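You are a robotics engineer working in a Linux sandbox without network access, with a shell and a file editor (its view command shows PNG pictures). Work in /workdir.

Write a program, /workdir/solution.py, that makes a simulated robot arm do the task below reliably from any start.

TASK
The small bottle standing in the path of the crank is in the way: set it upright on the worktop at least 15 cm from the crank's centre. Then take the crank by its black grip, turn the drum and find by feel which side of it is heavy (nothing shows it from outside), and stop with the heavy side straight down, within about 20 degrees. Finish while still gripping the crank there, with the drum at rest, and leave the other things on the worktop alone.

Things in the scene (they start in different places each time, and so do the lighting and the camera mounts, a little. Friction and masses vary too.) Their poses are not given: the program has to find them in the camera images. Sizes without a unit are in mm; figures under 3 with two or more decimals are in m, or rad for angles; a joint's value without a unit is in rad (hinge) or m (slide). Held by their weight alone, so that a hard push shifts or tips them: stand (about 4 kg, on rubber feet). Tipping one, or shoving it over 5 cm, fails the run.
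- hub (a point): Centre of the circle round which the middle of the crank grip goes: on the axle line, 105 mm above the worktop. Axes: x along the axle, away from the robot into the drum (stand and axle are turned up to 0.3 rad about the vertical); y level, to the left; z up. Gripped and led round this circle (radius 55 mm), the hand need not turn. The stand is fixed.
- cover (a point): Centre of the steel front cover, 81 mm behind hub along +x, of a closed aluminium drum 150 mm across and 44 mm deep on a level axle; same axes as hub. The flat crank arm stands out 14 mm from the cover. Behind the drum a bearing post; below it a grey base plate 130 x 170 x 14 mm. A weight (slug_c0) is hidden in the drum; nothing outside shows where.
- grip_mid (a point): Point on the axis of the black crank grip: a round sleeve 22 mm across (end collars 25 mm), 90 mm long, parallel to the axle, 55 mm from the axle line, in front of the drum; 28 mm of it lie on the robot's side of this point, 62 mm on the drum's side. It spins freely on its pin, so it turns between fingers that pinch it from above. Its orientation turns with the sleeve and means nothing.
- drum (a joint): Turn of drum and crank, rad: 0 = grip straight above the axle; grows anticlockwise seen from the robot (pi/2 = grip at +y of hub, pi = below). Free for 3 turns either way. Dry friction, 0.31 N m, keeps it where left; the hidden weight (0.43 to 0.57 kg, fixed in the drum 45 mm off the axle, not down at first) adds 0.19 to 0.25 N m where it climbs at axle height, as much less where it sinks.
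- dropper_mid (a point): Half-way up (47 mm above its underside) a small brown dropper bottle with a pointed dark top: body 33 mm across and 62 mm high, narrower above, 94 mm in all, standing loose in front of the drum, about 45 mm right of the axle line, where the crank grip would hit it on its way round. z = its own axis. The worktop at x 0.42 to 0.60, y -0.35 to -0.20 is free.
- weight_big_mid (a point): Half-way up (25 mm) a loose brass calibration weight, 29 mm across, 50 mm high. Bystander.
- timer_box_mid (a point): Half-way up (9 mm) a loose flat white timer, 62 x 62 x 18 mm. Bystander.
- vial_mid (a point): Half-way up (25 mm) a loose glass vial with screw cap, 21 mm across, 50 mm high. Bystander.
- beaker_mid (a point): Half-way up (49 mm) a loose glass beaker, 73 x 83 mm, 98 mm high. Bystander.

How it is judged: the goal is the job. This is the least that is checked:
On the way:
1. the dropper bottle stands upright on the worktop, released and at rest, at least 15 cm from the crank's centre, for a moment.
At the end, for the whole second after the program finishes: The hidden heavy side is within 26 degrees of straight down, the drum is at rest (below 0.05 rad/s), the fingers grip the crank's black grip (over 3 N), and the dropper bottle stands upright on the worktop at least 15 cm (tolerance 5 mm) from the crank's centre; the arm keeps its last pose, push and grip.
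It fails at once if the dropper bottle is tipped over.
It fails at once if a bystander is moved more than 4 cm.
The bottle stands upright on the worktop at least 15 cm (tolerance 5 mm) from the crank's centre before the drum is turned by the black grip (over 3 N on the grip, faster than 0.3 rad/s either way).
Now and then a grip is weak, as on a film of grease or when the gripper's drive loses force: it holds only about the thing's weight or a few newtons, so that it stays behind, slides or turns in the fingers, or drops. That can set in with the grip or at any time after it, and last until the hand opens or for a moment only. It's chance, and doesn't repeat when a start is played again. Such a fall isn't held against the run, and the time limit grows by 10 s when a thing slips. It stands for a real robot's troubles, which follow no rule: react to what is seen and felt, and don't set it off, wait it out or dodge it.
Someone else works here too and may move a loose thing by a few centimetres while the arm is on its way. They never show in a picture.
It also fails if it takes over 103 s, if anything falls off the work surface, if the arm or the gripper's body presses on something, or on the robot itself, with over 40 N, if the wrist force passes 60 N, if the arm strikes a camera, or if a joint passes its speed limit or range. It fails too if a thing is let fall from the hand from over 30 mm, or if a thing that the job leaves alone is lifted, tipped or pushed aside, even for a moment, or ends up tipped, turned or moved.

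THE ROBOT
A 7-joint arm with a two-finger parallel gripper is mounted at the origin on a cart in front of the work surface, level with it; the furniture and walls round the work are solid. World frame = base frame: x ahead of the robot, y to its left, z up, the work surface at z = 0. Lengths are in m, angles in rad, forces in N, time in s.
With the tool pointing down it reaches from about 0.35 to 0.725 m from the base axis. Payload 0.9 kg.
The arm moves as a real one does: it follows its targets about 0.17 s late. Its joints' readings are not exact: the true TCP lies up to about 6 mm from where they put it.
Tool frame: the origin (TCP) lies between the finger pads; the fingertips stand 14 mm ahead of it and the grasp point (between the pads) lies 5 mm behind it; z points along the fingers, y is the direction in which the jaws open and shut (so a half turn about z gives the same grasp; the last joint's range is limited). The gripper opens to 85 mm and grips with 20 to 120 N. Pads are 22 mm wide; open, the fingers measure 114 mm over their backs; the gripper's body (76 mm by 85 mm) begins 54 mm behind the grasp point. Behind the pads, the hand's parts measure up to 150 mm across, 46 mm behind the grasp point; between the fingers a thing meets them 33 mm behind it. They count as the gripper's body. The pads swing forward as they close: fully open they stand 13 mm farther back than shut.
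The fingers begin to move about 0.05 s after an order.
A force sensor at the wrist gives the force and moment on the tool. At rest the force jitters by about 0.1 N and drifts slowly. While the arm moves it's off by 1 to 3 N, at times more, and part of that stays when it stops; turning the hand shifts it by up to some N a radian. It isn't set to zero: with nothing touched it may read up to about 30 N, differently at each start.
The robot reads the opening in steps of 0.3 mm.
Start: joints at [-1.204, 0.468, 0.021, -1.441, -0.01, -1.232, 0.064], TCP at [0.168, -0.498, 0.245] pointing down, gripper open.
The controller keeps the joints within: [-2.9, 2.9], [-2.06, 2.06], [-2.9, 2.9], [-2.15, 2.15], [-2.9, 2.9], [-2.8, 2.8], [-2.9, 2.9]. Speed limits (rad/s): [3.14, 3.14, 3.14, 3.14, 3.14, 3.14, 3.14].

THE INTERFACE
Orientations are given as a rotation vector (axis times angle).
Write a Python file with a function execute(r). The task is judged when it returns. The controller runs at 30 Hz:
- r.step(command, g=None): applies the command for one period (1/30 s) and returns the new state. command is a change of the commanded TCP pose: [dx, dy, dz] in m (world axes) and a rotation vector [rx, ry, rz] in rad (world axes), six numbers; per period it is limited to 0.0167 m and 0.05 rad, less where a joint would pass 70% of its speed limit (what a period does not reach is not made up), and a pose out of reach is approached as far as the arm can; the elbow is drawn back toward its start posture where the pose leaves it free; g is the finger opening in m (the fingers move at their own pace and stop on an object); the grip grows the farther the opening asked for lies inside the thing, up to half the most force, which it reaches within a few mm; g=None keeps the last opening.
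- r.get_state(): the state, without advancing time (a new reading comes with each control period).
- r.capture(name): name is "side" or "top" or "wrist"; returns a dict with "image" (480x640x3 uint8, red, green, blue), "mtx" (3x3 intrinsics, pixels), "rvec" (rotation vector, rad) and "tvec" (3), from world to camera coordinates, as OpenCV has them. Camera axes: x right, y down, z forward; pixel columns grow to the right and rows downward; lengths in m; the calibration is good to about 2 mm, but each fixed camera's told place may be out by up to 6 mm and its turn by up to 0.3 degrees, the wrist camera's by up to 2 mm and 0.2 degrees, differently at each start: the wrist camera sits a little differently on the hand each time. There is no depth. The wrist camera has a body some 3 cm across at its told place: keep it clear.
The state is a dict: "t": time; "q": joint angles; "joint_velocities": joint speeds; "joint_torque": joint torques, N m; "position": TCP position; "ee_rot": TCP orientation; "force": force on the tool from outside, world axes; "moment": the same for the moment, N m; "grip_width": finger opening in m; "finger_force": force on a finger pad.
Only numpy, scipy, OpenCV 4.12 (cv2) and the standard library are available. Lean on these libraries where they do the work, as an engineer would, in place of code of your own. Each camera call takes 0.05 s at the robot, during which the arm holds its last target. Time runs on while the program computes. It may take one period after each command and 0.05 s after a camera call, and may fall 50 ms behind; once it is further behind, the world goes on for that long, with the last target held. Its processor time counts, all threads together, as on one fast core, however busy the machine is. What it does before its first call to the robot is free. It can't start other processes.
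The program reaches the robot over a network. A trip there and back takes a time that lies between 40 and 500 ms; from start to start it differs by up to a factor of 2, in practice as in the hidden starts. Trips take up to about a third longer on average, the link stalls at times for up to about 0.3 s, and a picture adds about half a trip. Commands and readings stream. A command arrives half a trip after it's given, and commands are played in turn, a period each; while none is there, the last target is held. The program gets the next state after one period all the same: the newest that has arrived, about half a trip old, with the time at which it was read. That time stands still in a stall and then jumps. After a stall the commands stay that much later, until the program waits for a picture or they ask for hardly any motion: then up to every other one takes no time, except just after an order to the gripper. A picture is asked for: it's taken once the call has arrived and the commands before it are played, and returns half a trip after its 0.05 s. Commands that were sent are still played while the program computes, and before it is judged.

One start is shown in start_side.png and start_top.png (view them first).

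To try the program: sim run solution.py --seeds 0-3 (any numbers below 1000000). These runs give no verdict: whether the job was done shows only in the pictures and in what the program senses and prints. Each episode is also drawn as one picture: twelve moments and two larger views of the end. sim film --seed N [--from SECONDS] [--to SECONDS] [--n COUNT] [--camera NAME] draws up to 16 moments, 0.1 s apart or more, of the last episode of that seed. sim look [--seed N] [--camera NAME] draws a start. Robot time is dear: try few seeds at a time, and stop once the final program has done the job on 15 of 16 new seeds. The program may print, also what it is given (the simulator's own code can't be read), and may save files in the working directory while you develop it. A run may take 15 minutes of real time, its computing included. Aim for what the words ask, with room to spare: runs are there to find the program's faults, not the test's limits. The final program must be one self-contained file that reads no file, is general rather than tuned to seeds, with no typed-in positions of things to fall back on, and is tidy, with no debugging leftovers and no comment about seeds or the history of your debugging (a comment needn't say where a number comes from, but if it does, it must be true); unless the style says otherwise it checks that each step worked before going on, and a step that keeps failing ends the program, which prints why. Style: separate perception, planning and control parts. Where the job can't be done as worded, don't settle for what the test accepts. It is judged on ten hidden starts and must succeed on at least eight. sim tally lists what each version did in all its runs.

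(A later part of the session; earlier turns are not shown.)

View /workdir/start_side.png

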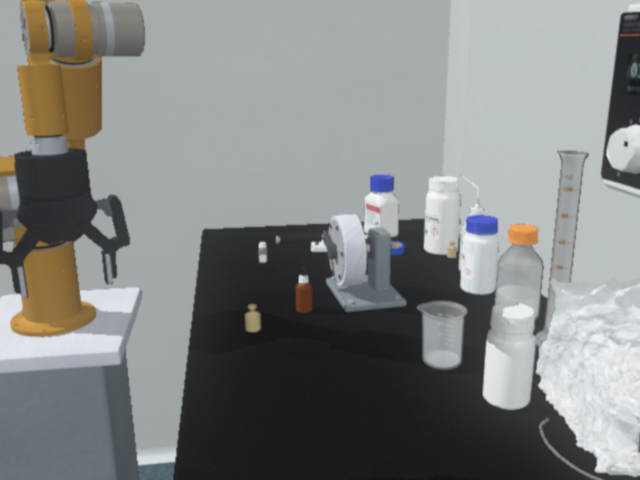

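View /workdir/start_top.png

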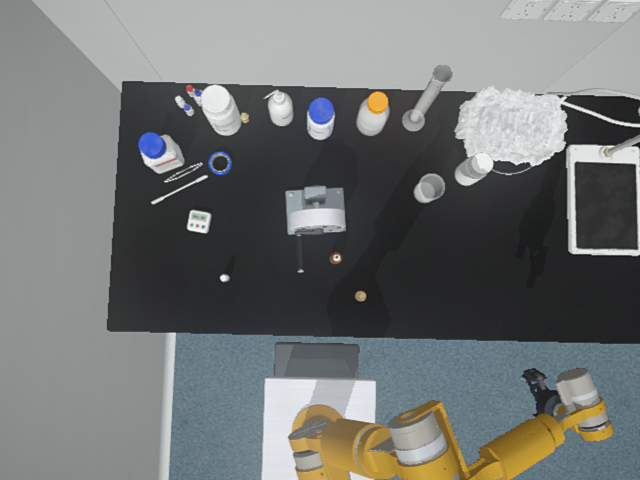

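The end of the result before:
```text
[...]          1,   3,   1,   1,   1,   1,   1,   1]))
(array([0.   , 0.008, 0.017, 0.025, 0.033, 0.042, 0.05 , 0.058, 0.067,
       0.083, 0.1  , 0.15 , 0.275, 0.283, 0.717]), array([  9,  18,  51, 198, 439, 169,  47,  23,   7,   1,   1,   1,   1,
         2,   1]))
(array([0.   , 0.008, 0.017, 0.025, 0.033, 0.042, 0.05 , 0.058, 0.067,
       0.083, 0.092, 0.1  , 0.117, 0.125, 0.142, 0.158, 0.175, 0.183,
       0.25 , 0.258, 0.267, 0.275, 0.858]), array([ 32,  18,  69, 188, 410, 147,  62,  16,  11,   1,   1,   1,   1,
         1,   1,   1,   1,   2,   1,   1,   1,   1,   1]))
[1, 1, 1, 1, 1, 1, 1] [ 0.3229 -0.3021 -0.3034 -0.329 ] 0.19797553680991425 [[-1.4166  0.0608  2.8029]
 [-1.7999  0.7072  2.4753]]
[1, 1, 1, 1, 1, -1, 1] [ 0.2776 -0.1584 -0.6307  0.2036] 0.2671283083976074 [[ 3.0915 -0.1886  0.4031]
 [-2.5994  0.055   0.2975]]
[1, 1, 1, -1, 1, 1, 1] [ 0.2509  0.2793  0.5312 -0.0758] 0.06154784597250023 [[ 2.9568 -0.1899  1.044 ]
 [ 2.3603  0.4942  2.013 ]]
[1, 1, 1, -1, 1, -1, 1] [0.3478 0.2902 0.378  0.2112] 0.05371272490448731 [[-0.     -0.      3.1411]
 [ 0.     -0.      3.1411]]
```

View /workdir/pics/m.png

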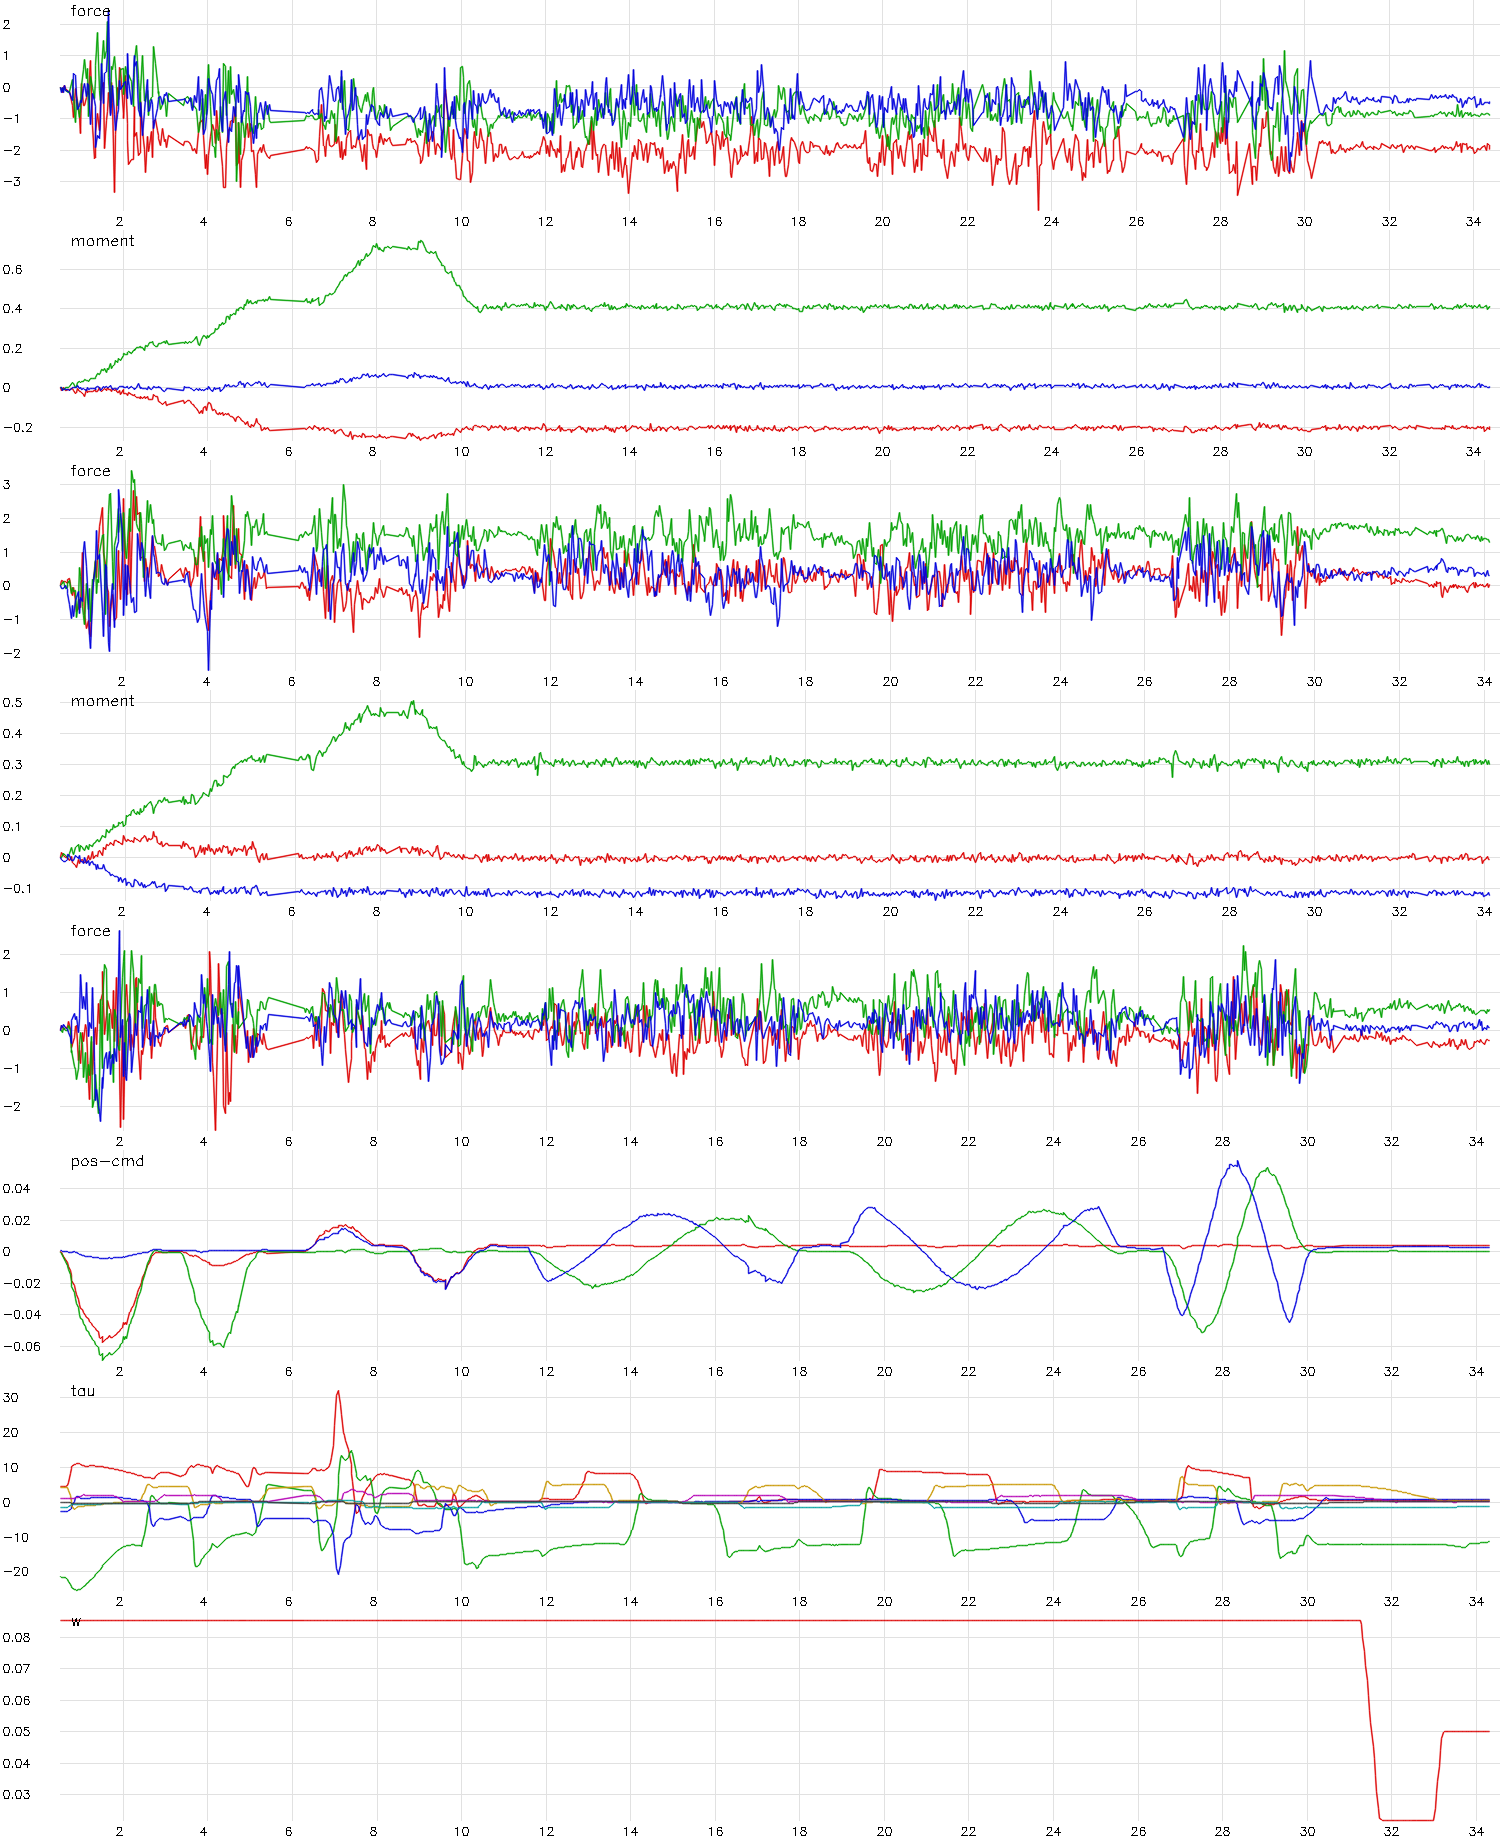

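```bash
cd /workdir; cat > kin.py <<'E'
import pickle,glob,numpy as np
from scipy.spatial.transform import Rotation as R
from scipy.optimize import least_squares
np.set_printoptions(precision=4,suppress=True)
log,pics=pickle.load(open(sorted(glob.glob('data/p1*'))[0],'rb'))
A=lambda k:np.array([l[k] for l in log])
q=A('q');p=A('position')
sg=[1,1,1,-1,1,-1,1]
def fk(q,L):
    T=R.identity(len(q));x=np.zeros((len(q),3));L=L.reshape(7,3)
    for j,ax in enumerate('zyzyzyz'):
        T=T*R.from_euler(ax,sg[j]*q[:,j]);x=x+T.apply(L[j])
    return x,T*R.from_euler('z',np.pi)
o=least_squares(lambda L:np.r_[(fk(q,L)[0]-p).ravel(),1e-4*L],np.zeros(21));L=o.x
if __name__=='__main__': print(L.reshape(7,3),np.abs(o.fun).max())
E
python3 kin.py
cat > an3.py <<'E'
import pickle,glob,cv2,numpy as np
log,pics=pickle.load(open(sorted(glob.glob('data/p1*'))[0],'rb'))
W=[c for c in pics if c['name']=='wrist']
a=cv2.resize(W[2]['image'][0:280,60:420,::-1],None,fx=3,fy=3,interpolation=cv2.INTER_CUBIC)
b=cv2.resize(pics[1]['image'][190:330,250:430,::-1],None,fx=6,fy=6,interpolation=cv2.INTER_CUBIC)
cv2.imwrite('pics/m.png',np.hstack([a,b]))
E
python3 an3.py
```

View /workdir/pics/m.png

```text
[[-0.      0.0353  0.2548]
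 [ 0.      0.0353  0.2204]
 [-0.     -0.0281  0.2204]
 [-0.     -0.0281  0.1716]
 [ 0.     -0.0218  0.1716]
 [-0.     -0.0218  0.1442]
 [-0.      0.      0.1442]] 2.5477999726111584e-05
```

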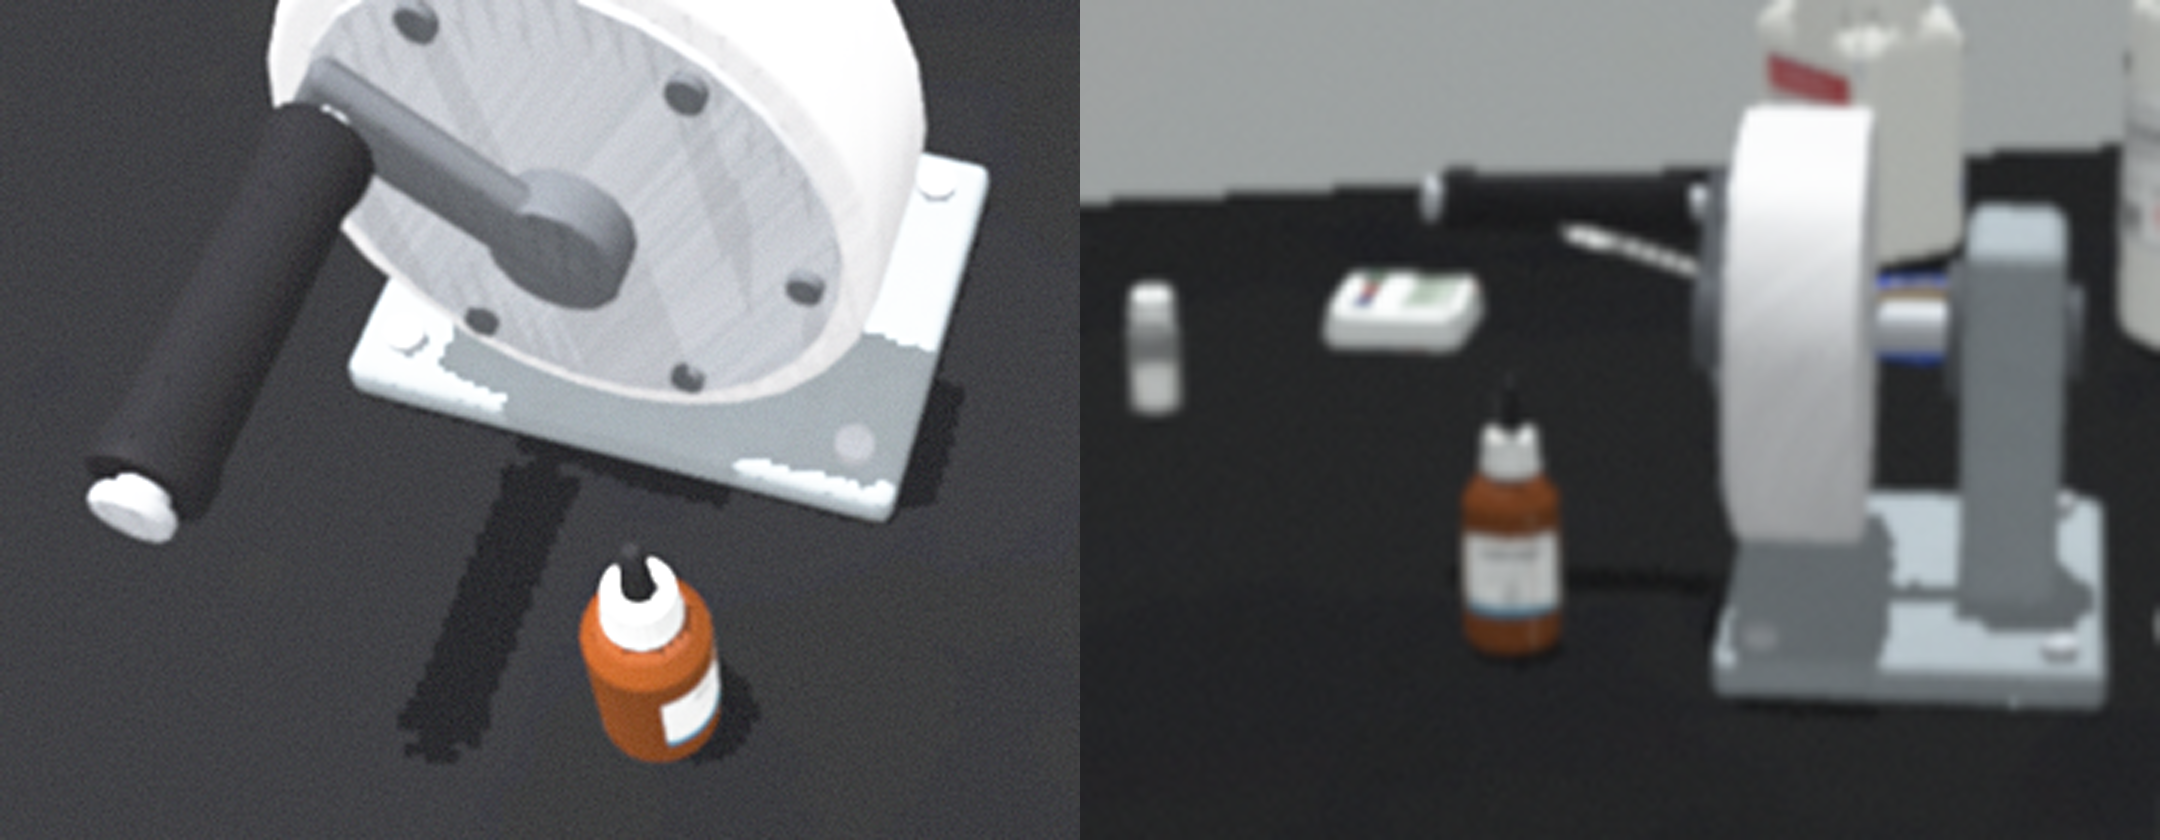

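```bash
cd /workdir; cat > cal.py <<'E'
import pickle,glob,cv2,numpy as np
from scipy.spatial.transform import Rotation as R
from scipy.optimize import least_squares
from scipy.ndimage import map_coordinates
np.set_printoptions(precision=4,suppress=True,linewidth=150)
class View:
    def __init__(s,c):
        s.image=c['image'];s.K=c['mtx'];s.R=R.from_rotvec(c['rvec']).as_matrix();s.t=np.asarray(c['tvec']);s.name=c['name']
        s.red=cv2.GaussianBlur(s.image[...,0].astype(np.float32),(0,0),.7)
    def project(s,P):
        c=P@s.R.T+s.t;return c[...,:2]/c[...,2:]*s.K[0,0]+s.K[:2,2]
a=np.linspace(0,2*np.pi,48,endpoint=False)
def ringx(x,r,y=0,z=.105): return np.c_[np.full(48,x),y+r*np.sin(a),z+r*np.cos(a)]
def ringz(z,r): return np.c_[r*np.sin(a),r*np.cos(a),np.full(48,z)]
def box(x,y,z): return np.array([[i,j,k] for i in x for j in y for k in z])
D0=dict(d0=.083,d1=.125,p0=.075,pz0=0.001,pz1=.014,q0=.155,q1=.187,qy=.025,qz=.135,c0=-.035,c1=-.031,cr=.009,bs=.054,bt=.062,btr=.011,cz=.078,ccr=.009,bias=.5)
def parts(p,D):
    x,y,z,yaw,th,bx,by=p;gy,gz=.055*np.sin(th),.105+.055*np.cos(th)
    L=[np.r_[ringx(D['d0'],.075),ringx(D['d1'],.075)],box([D['p0'],D['p0']+.13],[-.085,.085],[D['pz0'],D['pz1']]),box([D['q0'],D['q1']],[-D['qy'],D['qy']],[.014,D['qz']]),
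       np.r_[ringx(D['c0'],D['cr'],gy,gz),ringx(D['c1'],D['cr'],gy,gz)]]
    Q=R.from_euler('z',yaw).as_matrix();L=[l@Q.T+[x,y,z] for l in L]
    L.append(np.r_[ringz(0.001,.0165),ringz(D['bs'],.0165),ringz(D['bt'],D['btr'])]+[bx,by,z])
    L.append(np.r_[ringz(.062,D['ccr']),ringz(D['cz'],D['ccr'])]+[bx,by,z])
    L.append(np.r_[ringx(-.022,.014,gy,gz),ringx(.062,.014,gy,gz)]@Q.T+[x,y,z])
    return L
def match(v,L,rng):
    H=[];off=np.cumsum([0]+[len(l) for l in L]);out=[]
    for l in L:
        u=v.project(l).astype(np.float32);i=cv2.convexHull(u,returnPoints=False).ravel();H.append((u,i))
    for k,(u,i) in enumerate(H[:-1]):
        c=u[i].mean(0)
        for i0,i1 in zip(i,np.roll(i,-1)):
            d=u[i1]-u[i0];n=np.hypot(*d)
            if n<.3: continue
            nr=np.array([d[1],-d[0]])/n
            if nr@(u[i0]-c)<0:nr=-nr
            m=max(1,int(n/5))
            for f in (np.arange(m)+.5)/m:
                pt=u[i0]+f*d
                if not(8<pt[0]<632 and 8<pt[1]<(325 if v.name=='wrist' else 470)):continue
                if any(cv2.pointPolygonTest(uu[ii],tuple(map(float,pt)),True)>-2.5 for kk,(uu,ii) in enumerate(H) if kk!=k and not(k==3 and kk==6)):continue
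                s=np.arange(-rng,rng+.01,.25);pr=map_coordinates(v.red,(pt+s[:,None]*nr).T[::-1],order=1)
                g=pr[:-8]-pr[8:];j=g.argmax()
                if g[j]<20 or j in(0,len(g)-1):continue
                out.append((off[k]+i0,off[k]+i1,f,*nr,*(pt+s[j+4]*nr)))
    return np.array(out)
def res(v,M,L,b):
    P=np.vstack(L);X=P[M[:,0].astype(int)]*(1-M[:,2:3])+P[M[:,1].astype(int)]*M[:,2:3]
    return ((v.project(X)-M[:,5:7])*M[:,3:5]).sum(1)+b
def draw(v,L):
    im=cv2.resize(v.image[...,::-1],None,fx=2,fy=2,interpolation=cv2.INTER_CUBIC)
    for l in L: cv2.polylines(im,[cv2.convexHull(((v.project(l)*2+.5)*16).astype(np.int32))],True,(0,255,0),1,cv2.LINE_AA,4)
    return im
if __name__=='__main__':
    S=[[View(c) for c in pickle.load(open(f,'rb'))[1]] for f in sorted(glob.glob('data/p1*'))]
    def onp(v,px,z):
        o=-v.R.T@v.t;d=v.R.T@np.linalg.solve(v.K,[*px,1]);return o+d*(z-o[2])/d[2]
    C=[((812,95),(996,147),(917,205),.8),((680,160),(868,112),(842,205),.8),((812,137),(993,180),(920,252),.7)]
    P=[]
    for V,(l,r,b,th) in zip(S,C):
        v=V[3];l=onp(v,(l[0]-640,l[1]),0);r=onp(v,(r[0]-640,r[1]),0);b=onp(v,(b[0]-640,b[1]),.04)
        yaw=np.arctan2(-(l-r)[0],(l-r)[1]);m=(l+r)/2-.075*np.array([np.cos(yaw),np.sin(yaw),0])
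        p=np.array([m[0],m[1],0,yaw,th,b[0],b[1]])
        ths=np.arange(0,1.6,.02);sc=[sum(map_coordinates(w.red,w.project(parts(np.r_[p[:4],t,p[5:]],D0)[3].mean(0))[::-1,None],order=1)[0] for w in V) for t in ths];p[4]=ths[np.argmax(sc)]
        P.append(p);print(p)
    D=dict(D0);keys=list(D)
    G=[[ [v for v in V if v.name==n] for n in('wrist','top','side')] for V in S]
    PP=np.array([[p]*3 for p in P])
    for it,rng in enumerate((12,8,6,5,4,4,4)):
        Ms=[[[match(v,parts(PP[i,j],D),rng if j==0 else min(rng,5)) for v in G[i][j]] for j in range(3)] for i in range(3)]
        def unpack(x):
            pp=np.array([[x[i*13:i*13+7]]*3 for i in range(3)])
            for i in range(3):
                for j in(1,2):
                    o=x[i*13+4+3*j:i*13+7+3*j];pp[i,j,:3]+=o;pp[i,j,5:]+=o[:2]
            return pp,dict(zip(keys,x[39:]))
        def f(x):
            pp,d=unpack(x);r=[]
            for i in range(3):
                for j in range(3):
                    L=parts(pp[i,j],d);r+=[res(v,M,L,d['bias']) for v,M in zip(G[i][j],Ms[i][j]) if len(M)]
                r.append(x[i*13+7:i*13+13]*300)
            r.append((x[39:]-list(D0.values()))[:-1]*(1e4 if it<2 else 100))
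            return np.concatenate(r)
        if it==0:x=np.r_[np.concatenate([np.r_[p,np.zeros(6)] for p in P]),list(D.values())]
        o=least_squares(f,x,loss='soft_l1',f_scale=.7,x_scale='jac',max_nfev=12);x=o.x;PP,D=unpack(x);print(np.median(np.abs(o.fun)))
    print(x[:39].reshape(3,13));print({k:round(float(v),4) for k,v in D.items()})
    cv2.imwrite('pics/m.png',np.vstack([np.hstack([draw(G[i][0][3],parts(PP[i,0],D))[:640,:900],draw(G[i][0][2],parts(PP[i,0],D))[:640,:900]]) for i in(0,2)]))
E
time python3 cal.py
```

View /workdir/pics/m.png

```text
[ 0.5446  0.0441  0.     -0.2823  1.04    0.5343  0.0074]
[0.5305 0.1179 0.     0.2584 1.     0.5343 0.0666]
[ 0.51    0.0417  0.     -0.237   0.84    0.4973  0.0048]
0.8455772385236702
0.6264685367461503
0.5574180600511429
0.5586956932731729
0.4764223575377519
0.4481835961558386
0.4257633572504021
[[ 0.5411  0.0452  0.0026 -0.2832  1.0376  0.5339  0.0079  0.0105 -0.0019  0.0162  0.0033 -0.0199  0.0028]
 [ 0.5294  0.1139  0.0013  0.2762  1.0068  0.5361  0.0684  0.0032  0.0026  0.0171  0.0116 -0.0171 -0.0012]
 [ 0.5064  0.0442  0.003  -0.2385  0.7846  0.4962  0.0053  0.0123  0.001   0.017   0.0051 -0.0149  0.0057]]
{'d0': 0.0801, 'd1': 0.1216, 'p0': 0.0754, 'pz0': 0.0044, 'pz1': 0.0074, 'q0': 0.1572, 'q1': 0.1903, 'qy': 0.0287, 'qz': 0.1377, 'c0': -0.0363, 'c1': -0.0293, 'cr': 0.007, 'bs': 0.0489, 'bt': 0.0566, 'btr': 0.0149, 'cz': 0.0741, 'ccr': 0.01, 'bias': -0.3502}

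real	0m16.452s
user	0m30.568s
sys	0m0.172s
```

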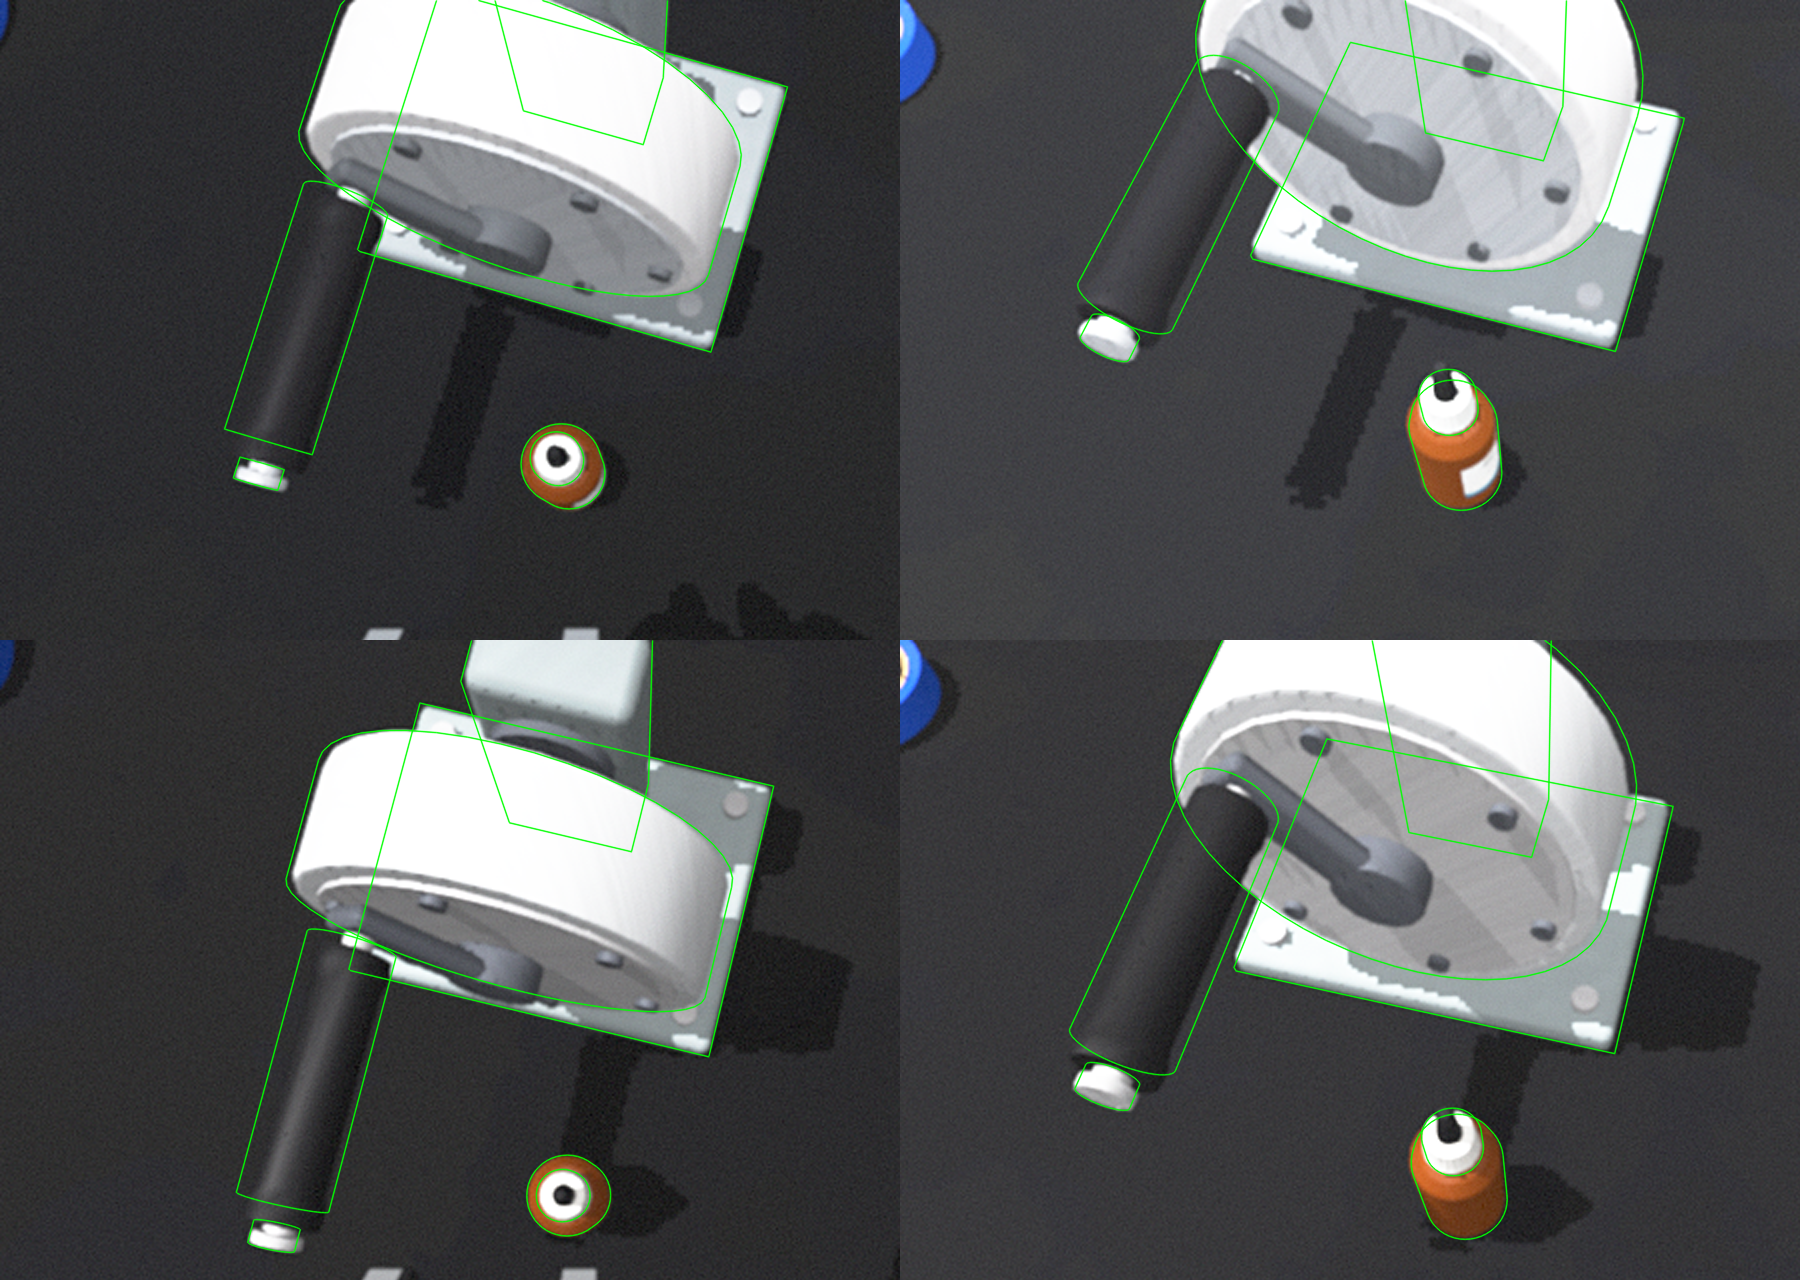

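```bash
cd /workdir; python3 - <<'E'
s=open('cal.py').read()
s=s.replace("D0=dict(d0=.083,d1=.125,p0=.075,pz0=0.001,pz1=.014,","D0=dict(d0=.082,d1=.124,dr=.075,dc=.002,p0=.075,pz0=0.001,pz1=.012,pc=.001,")
s=s.replace("bias=.5)","btop=.5,bside=.5,bwrist=.2)")
s=s.replace("np.r_[ringx(D['d0'],.075),ringx(D['d1'],.075)]","np.r_[ringx(D['d0'],D['dr']-D['dc']),ringx(D['d0']+D['dc'],D['dr']),ringx(D['d1']-D['dc'],D['dr']),ringx(D['d1'],D['dr']-D['dc'])]")
s=s.replace("box([D['p0'],D['p0']+.13],[-.085,.085],","box([D['p0']+D['pc'],D['p0']+.13-D['pc']],[-.085+D['pc'],.085-D['pc']],")
s=s.replace("d['bias']","d['b'+v.name]").replace("[:-1]*(1e4 if it<2 else 100)","[:-3]*(1e4 if it<2 else 300)").replace("*300)\n            r.app","*1000)\n            r.app")
open('cal.py','w').write(s)
E
time python3 cal.py
```

View /workdir/pics/m.png

```text
[ 0.5446  0.0441  0.     -0.2823  1.04    0.5343  0.0074]
[0.5305 0.1179 0.     0.2584 1.     0.5343 0.0666]
[ 0.51    0.0417  0.     -0.237   0.84    0.4973  0.0048]
0.6395110151342338
0.5636178559808545
0.5291673895403641
0.5230358296734896
0.4632839700759974
0.4751799785674871
0.476439374913476
[[ 0.5396  0.0436  0.0059 -0.2814  1.0764  0.5335  0.0078  0.0133 -0.0019  0.0014  0.0046 -0.0183 -0.    ]
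 [ 0.5293  0.1121  0.0034  0.2751  1.0358  0.536   0.0681  0.0052  0.0045  0.0015  0.0123 -0.011  -0.004 ]
 [ 0.5058  0.043   0.0054 -0.2375  0.7984  0.496   0.0051  0.0146  0.0012  0.0007  0.0065 -0.0082  0.0022]]
{'d0': 0.0796, 'd1': 0.1226, 'dr': 0.0734, 'dc': 0.0013, 'p0': 0.0741, 'pz0': 0.002, 'pz1': 0.0123, 'pc': 0.002, 'q0': 0.1573, 'q1': 0.1896, 'qy': 0.028, 'qz': 0.1386, 'c0': -0.0355, 'c1': -0.03, 'cr': 0.0075, 'bs': 0.0468, 'bt': 0.0625, 'btr': 0.0137, 'cz': 0.0722, 'ccr': 0.0099, 'btop': 0.1326, 'bside': 0.0135, 'bwrist': -0.2183}

real	0m15.389s
user	0m28.858s
sys	0m0.112s
```

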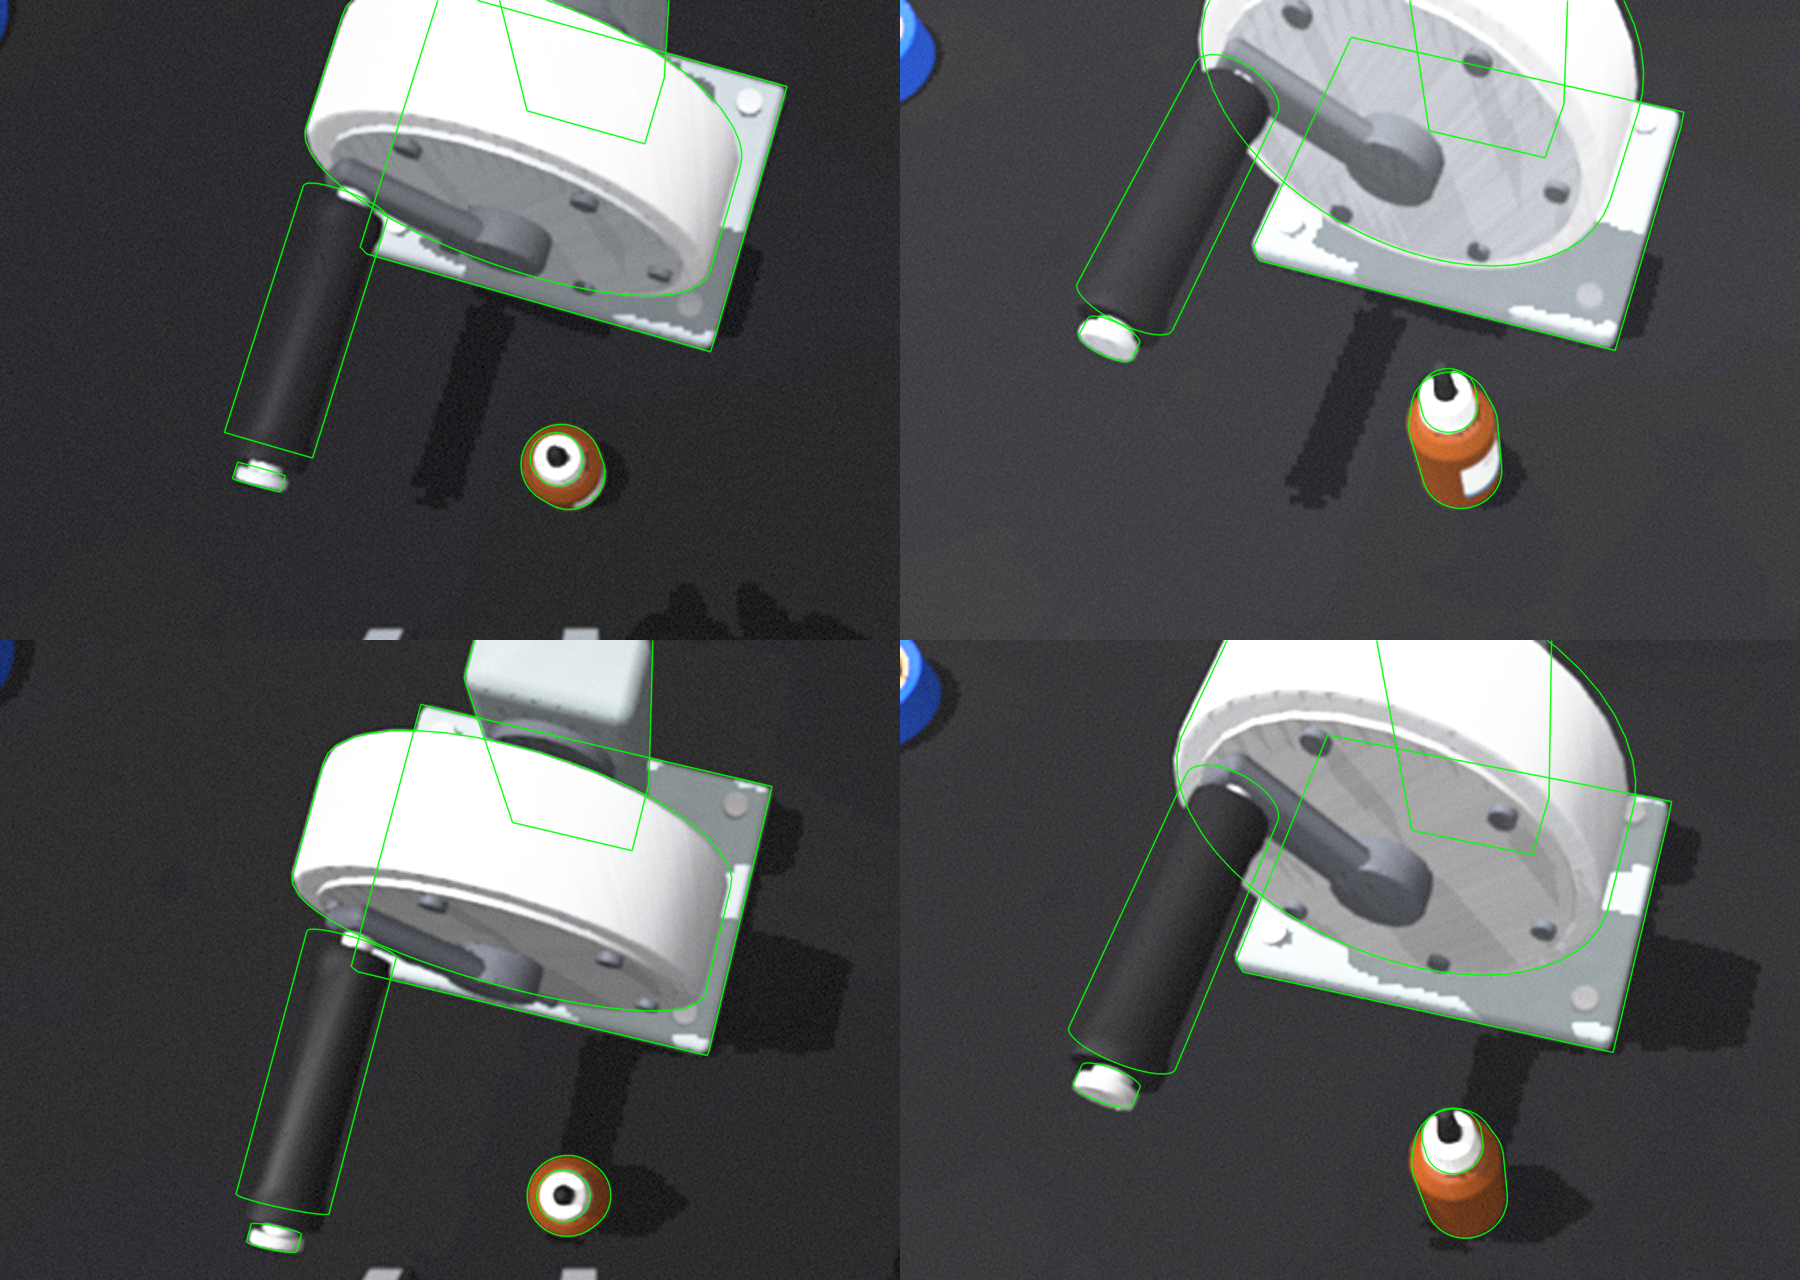

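```bash
cd /workdir; cat > an4.py <<'E'
from cal import *
d=pickle.load(open(glob.glob('data/p0*')[0],'rb'))
def edge(im,a,b,K):
    a=np.array(a,float);b=np.array(b,float);t=(b-a)/np.linalg.norm(b-a);n=np.array([t[1],-t[0]]);g=cv2.GaussianBlur(im.mean(2),(0,0),1);P=[]
    for f in np.linspace(0,1,120):
        s=np.arange(-8,8,.1);pt=a+(b-a)*f;pr=map_coordinates(g,(pt+s[:,None]*n).T[::-1],order=1);gg=np.abs(pr[:-20]-pr[20:]);P.append(pt+s[gg.argmax()+10]*n)
    P=np.array(P);x=(P-K[:2,2])/K[0,0]
    for k in(-.1,-.05,-.02,0,.02,.05,.1):
        u=x*(1-k*(x**2).sum(1,keepdims=True))*K[0,0];c=np.polyfit(u@t,u@n,2);print(k,round(c[0]*(np.ptp(u@t)/2)**2,2),end=' | ')
    print()
edge(d['wrist']['image'],(200,5),(89,472),d['wrist']['mtx'])
for f in sorted(glob.glob('data/p1*')):
    p=pickle.load(open(f,'rb'))[1]
    print([ (c['name'],c['mtx'][0,0].round(1),c['mtx'][:2,2].round(1)) for c in p[:3]])
    print([(-R.from_rotvec(c['rvec']).inv().apply(c['tvec'])) for c in p[:2]])
cv2.imwrite('pics/m.png',np.hstack([d['top']['image'][...,::-1],d['side']['image'][...,::-1]]))
E
python3 an4.py
```

View /workdir/pics/m.png

```text
-0.1 -4.14 | -0.05 -2.09 | -0.02 -0.87 | 0 -0.05 | 0.02 0.76 | 0.05 1.98 | 0.1 4.01 | 
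[('top', np.float64(511.3), array([317.1, 238.4])), ('side', np.float64(633.8), array([314.6, 236.1])), ('wrist', np.float64(489.0), array([317. , 242.1]))]
[array([0.4214, 0.0524, 1.4752]), array([ 0.3603, -1.2179,  0.4975])]
[('top', np.float64(511.3), array([317.1, 238.4])), ('side', np.float64(633.8), array([314.6, 236.1])), ('wrist', np.float64(489.0), array([317. , 242.1]))]
[array([0.4212, 0.0417, 1.4707]), array([ 0.3779, -1.2129,  0.5207])]
[('top', np.float64(511.3), array([317.1, 238.4])), ('side', np.float64(633.8), array([314.6, 236.1])), ('wrist', np.float64(489.0), array([317. , 242.1]))]
[array([0.4075, 0.0342, 1.4996]), array([ 0.383 , -1.2179,  0.5158])]
```

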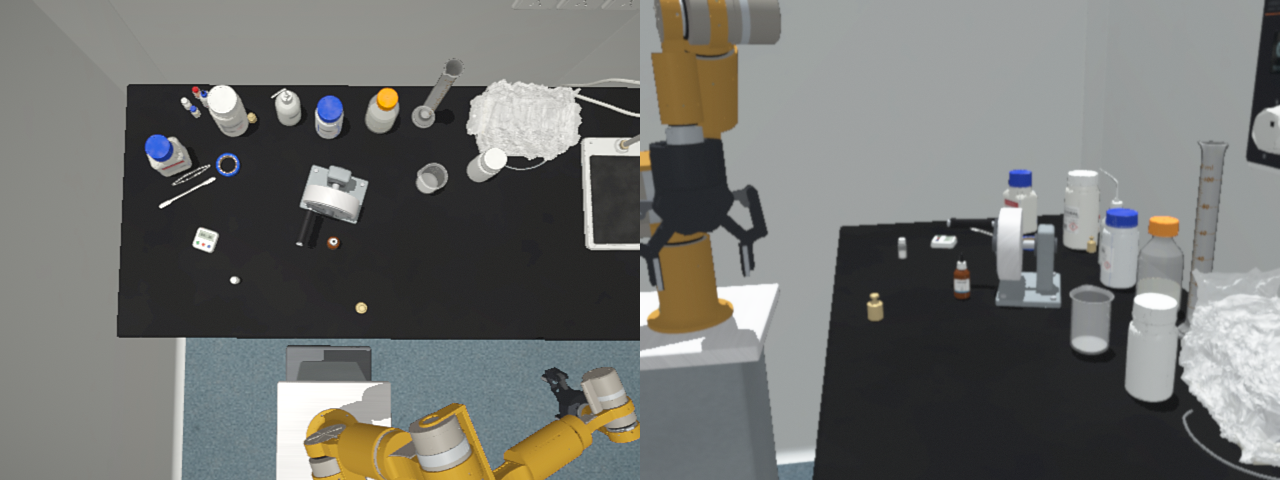

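```bash
cd /workdir; cat > an5.py <<'E'
from cal import *
D=dict(D0);D.update(d0=.080,d1=.124,dr=.075,dc=.002,p0=.075,pz0=0.002,pz1=.012,pc=.001,q0=.158,q1=.19,qy=.028,qz=.138,c0=-.035,c1=-.03,cr=.0075,bs=.05,bt=.06,btr=.012,cz=.074,ccr=.01)
P=[[0.5396,0.0436,0.003,-0.2814,1.05,0.5335,0.0078],[0.5293,0.1121,0.002,0.2751,1.0358,0.536,0.0681],[0.5058,0.043,0.003,-0.2375,0.7984,0.496,0.0051]]
ims=[]
for f,p0 in zip(sorted(glob.glob('data/p1*')),P):
    V=[View(c) for c in pickle.load(open(f,'rb'))[1]]
    for v in [V[i] for i in(0,1,3,6,7)]:
        p=np.array(p0)
        if v.name!='wrist':p[[0,5]]+=.008;p[2]=0
        for rng in(6,5,4,4,4):
            M=match(v,parts(p,D),rng)
            o=least_squares(lambda x:np.r_[res(v,M,parts(x,D),0.0),x[2]*(1 if v.name=='wrist' else 1e5)],p,loss='soft_l1',f_scale=.5,x_scale='jac');p=o.x
        print(v.name,p,len(M),np.median(np.abs(o.fun)).round(2))
        if v.name=='wrist':ims.append(draw(v,parts(p,D))[:640,:900])
cv2.imwrite('pics/m.png',np.vstack([np.hstack(ims[1:3]),np.hstack(ims[7:9])]))
E
python3 an5.py
```

View /workdir/pics/m.png

```text
top [ 0.5555  0.0428  0.     -0.292   2.0177  0.5589  0.004 ] 74 0.5
side [ 0.5463  0.037   0.     -0.2737  0.9584  0.5402  0.004 ] 167 0.29
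wrist [ 0.5406  0.0442  0.0027 -0.283   1.4162  0.5335  0.0075] 147 0.26
wrist [ 0.5437  0.0466  0.0003 -0.2861  1.1536  0.5353  0.0089] 188 0.26
wrist [ 0.5413  0.0443 -0.0006 -0.2823  0.8376  0.5338  0.0078] 164 0.25
top [0.536  0.1188 0.     0.2674 2.0271 0.5543 0.0736] 75 0.29
side [ 0.541   0.1011 -0.      0.2699  0.993   0.5467  0.0532] 125 0.27
wrist [ 0.5303  0.1141 -0.0014  0.2708  1.2173  0.5371  0.0692] 146 0.31
wrist [ 0.5318  0.1148 -0.      0.2757  1.0966  0.5373  0.0689] 158 0.26
wrist [ 0.53    0.1147 -0.0016  0.2699  1.2946  0.5361  0.0688] 162 0.28
top [ 0.5201  0.041   0.     -0.2168  0.9719  0.5125  0.0068] 70 0.49
side [ 0.5142  0.0494  0.     -0.216   0.604   0.5057  0.0148] 158 0.49
wrist [ 0.505   0.0426 -0.0002 -0.2295  0.8586  0.4959  0.0048] 154 0.3
wrist [ 0.5099  0.0451 -0.0018 -0.2346  1.0005  0.4981  0.0063] 188 0.51
wrist [ 0.5059  0.0436  0.0012 -0.2377  0.7543  0.4958  0.005 ] 204 0.49
```

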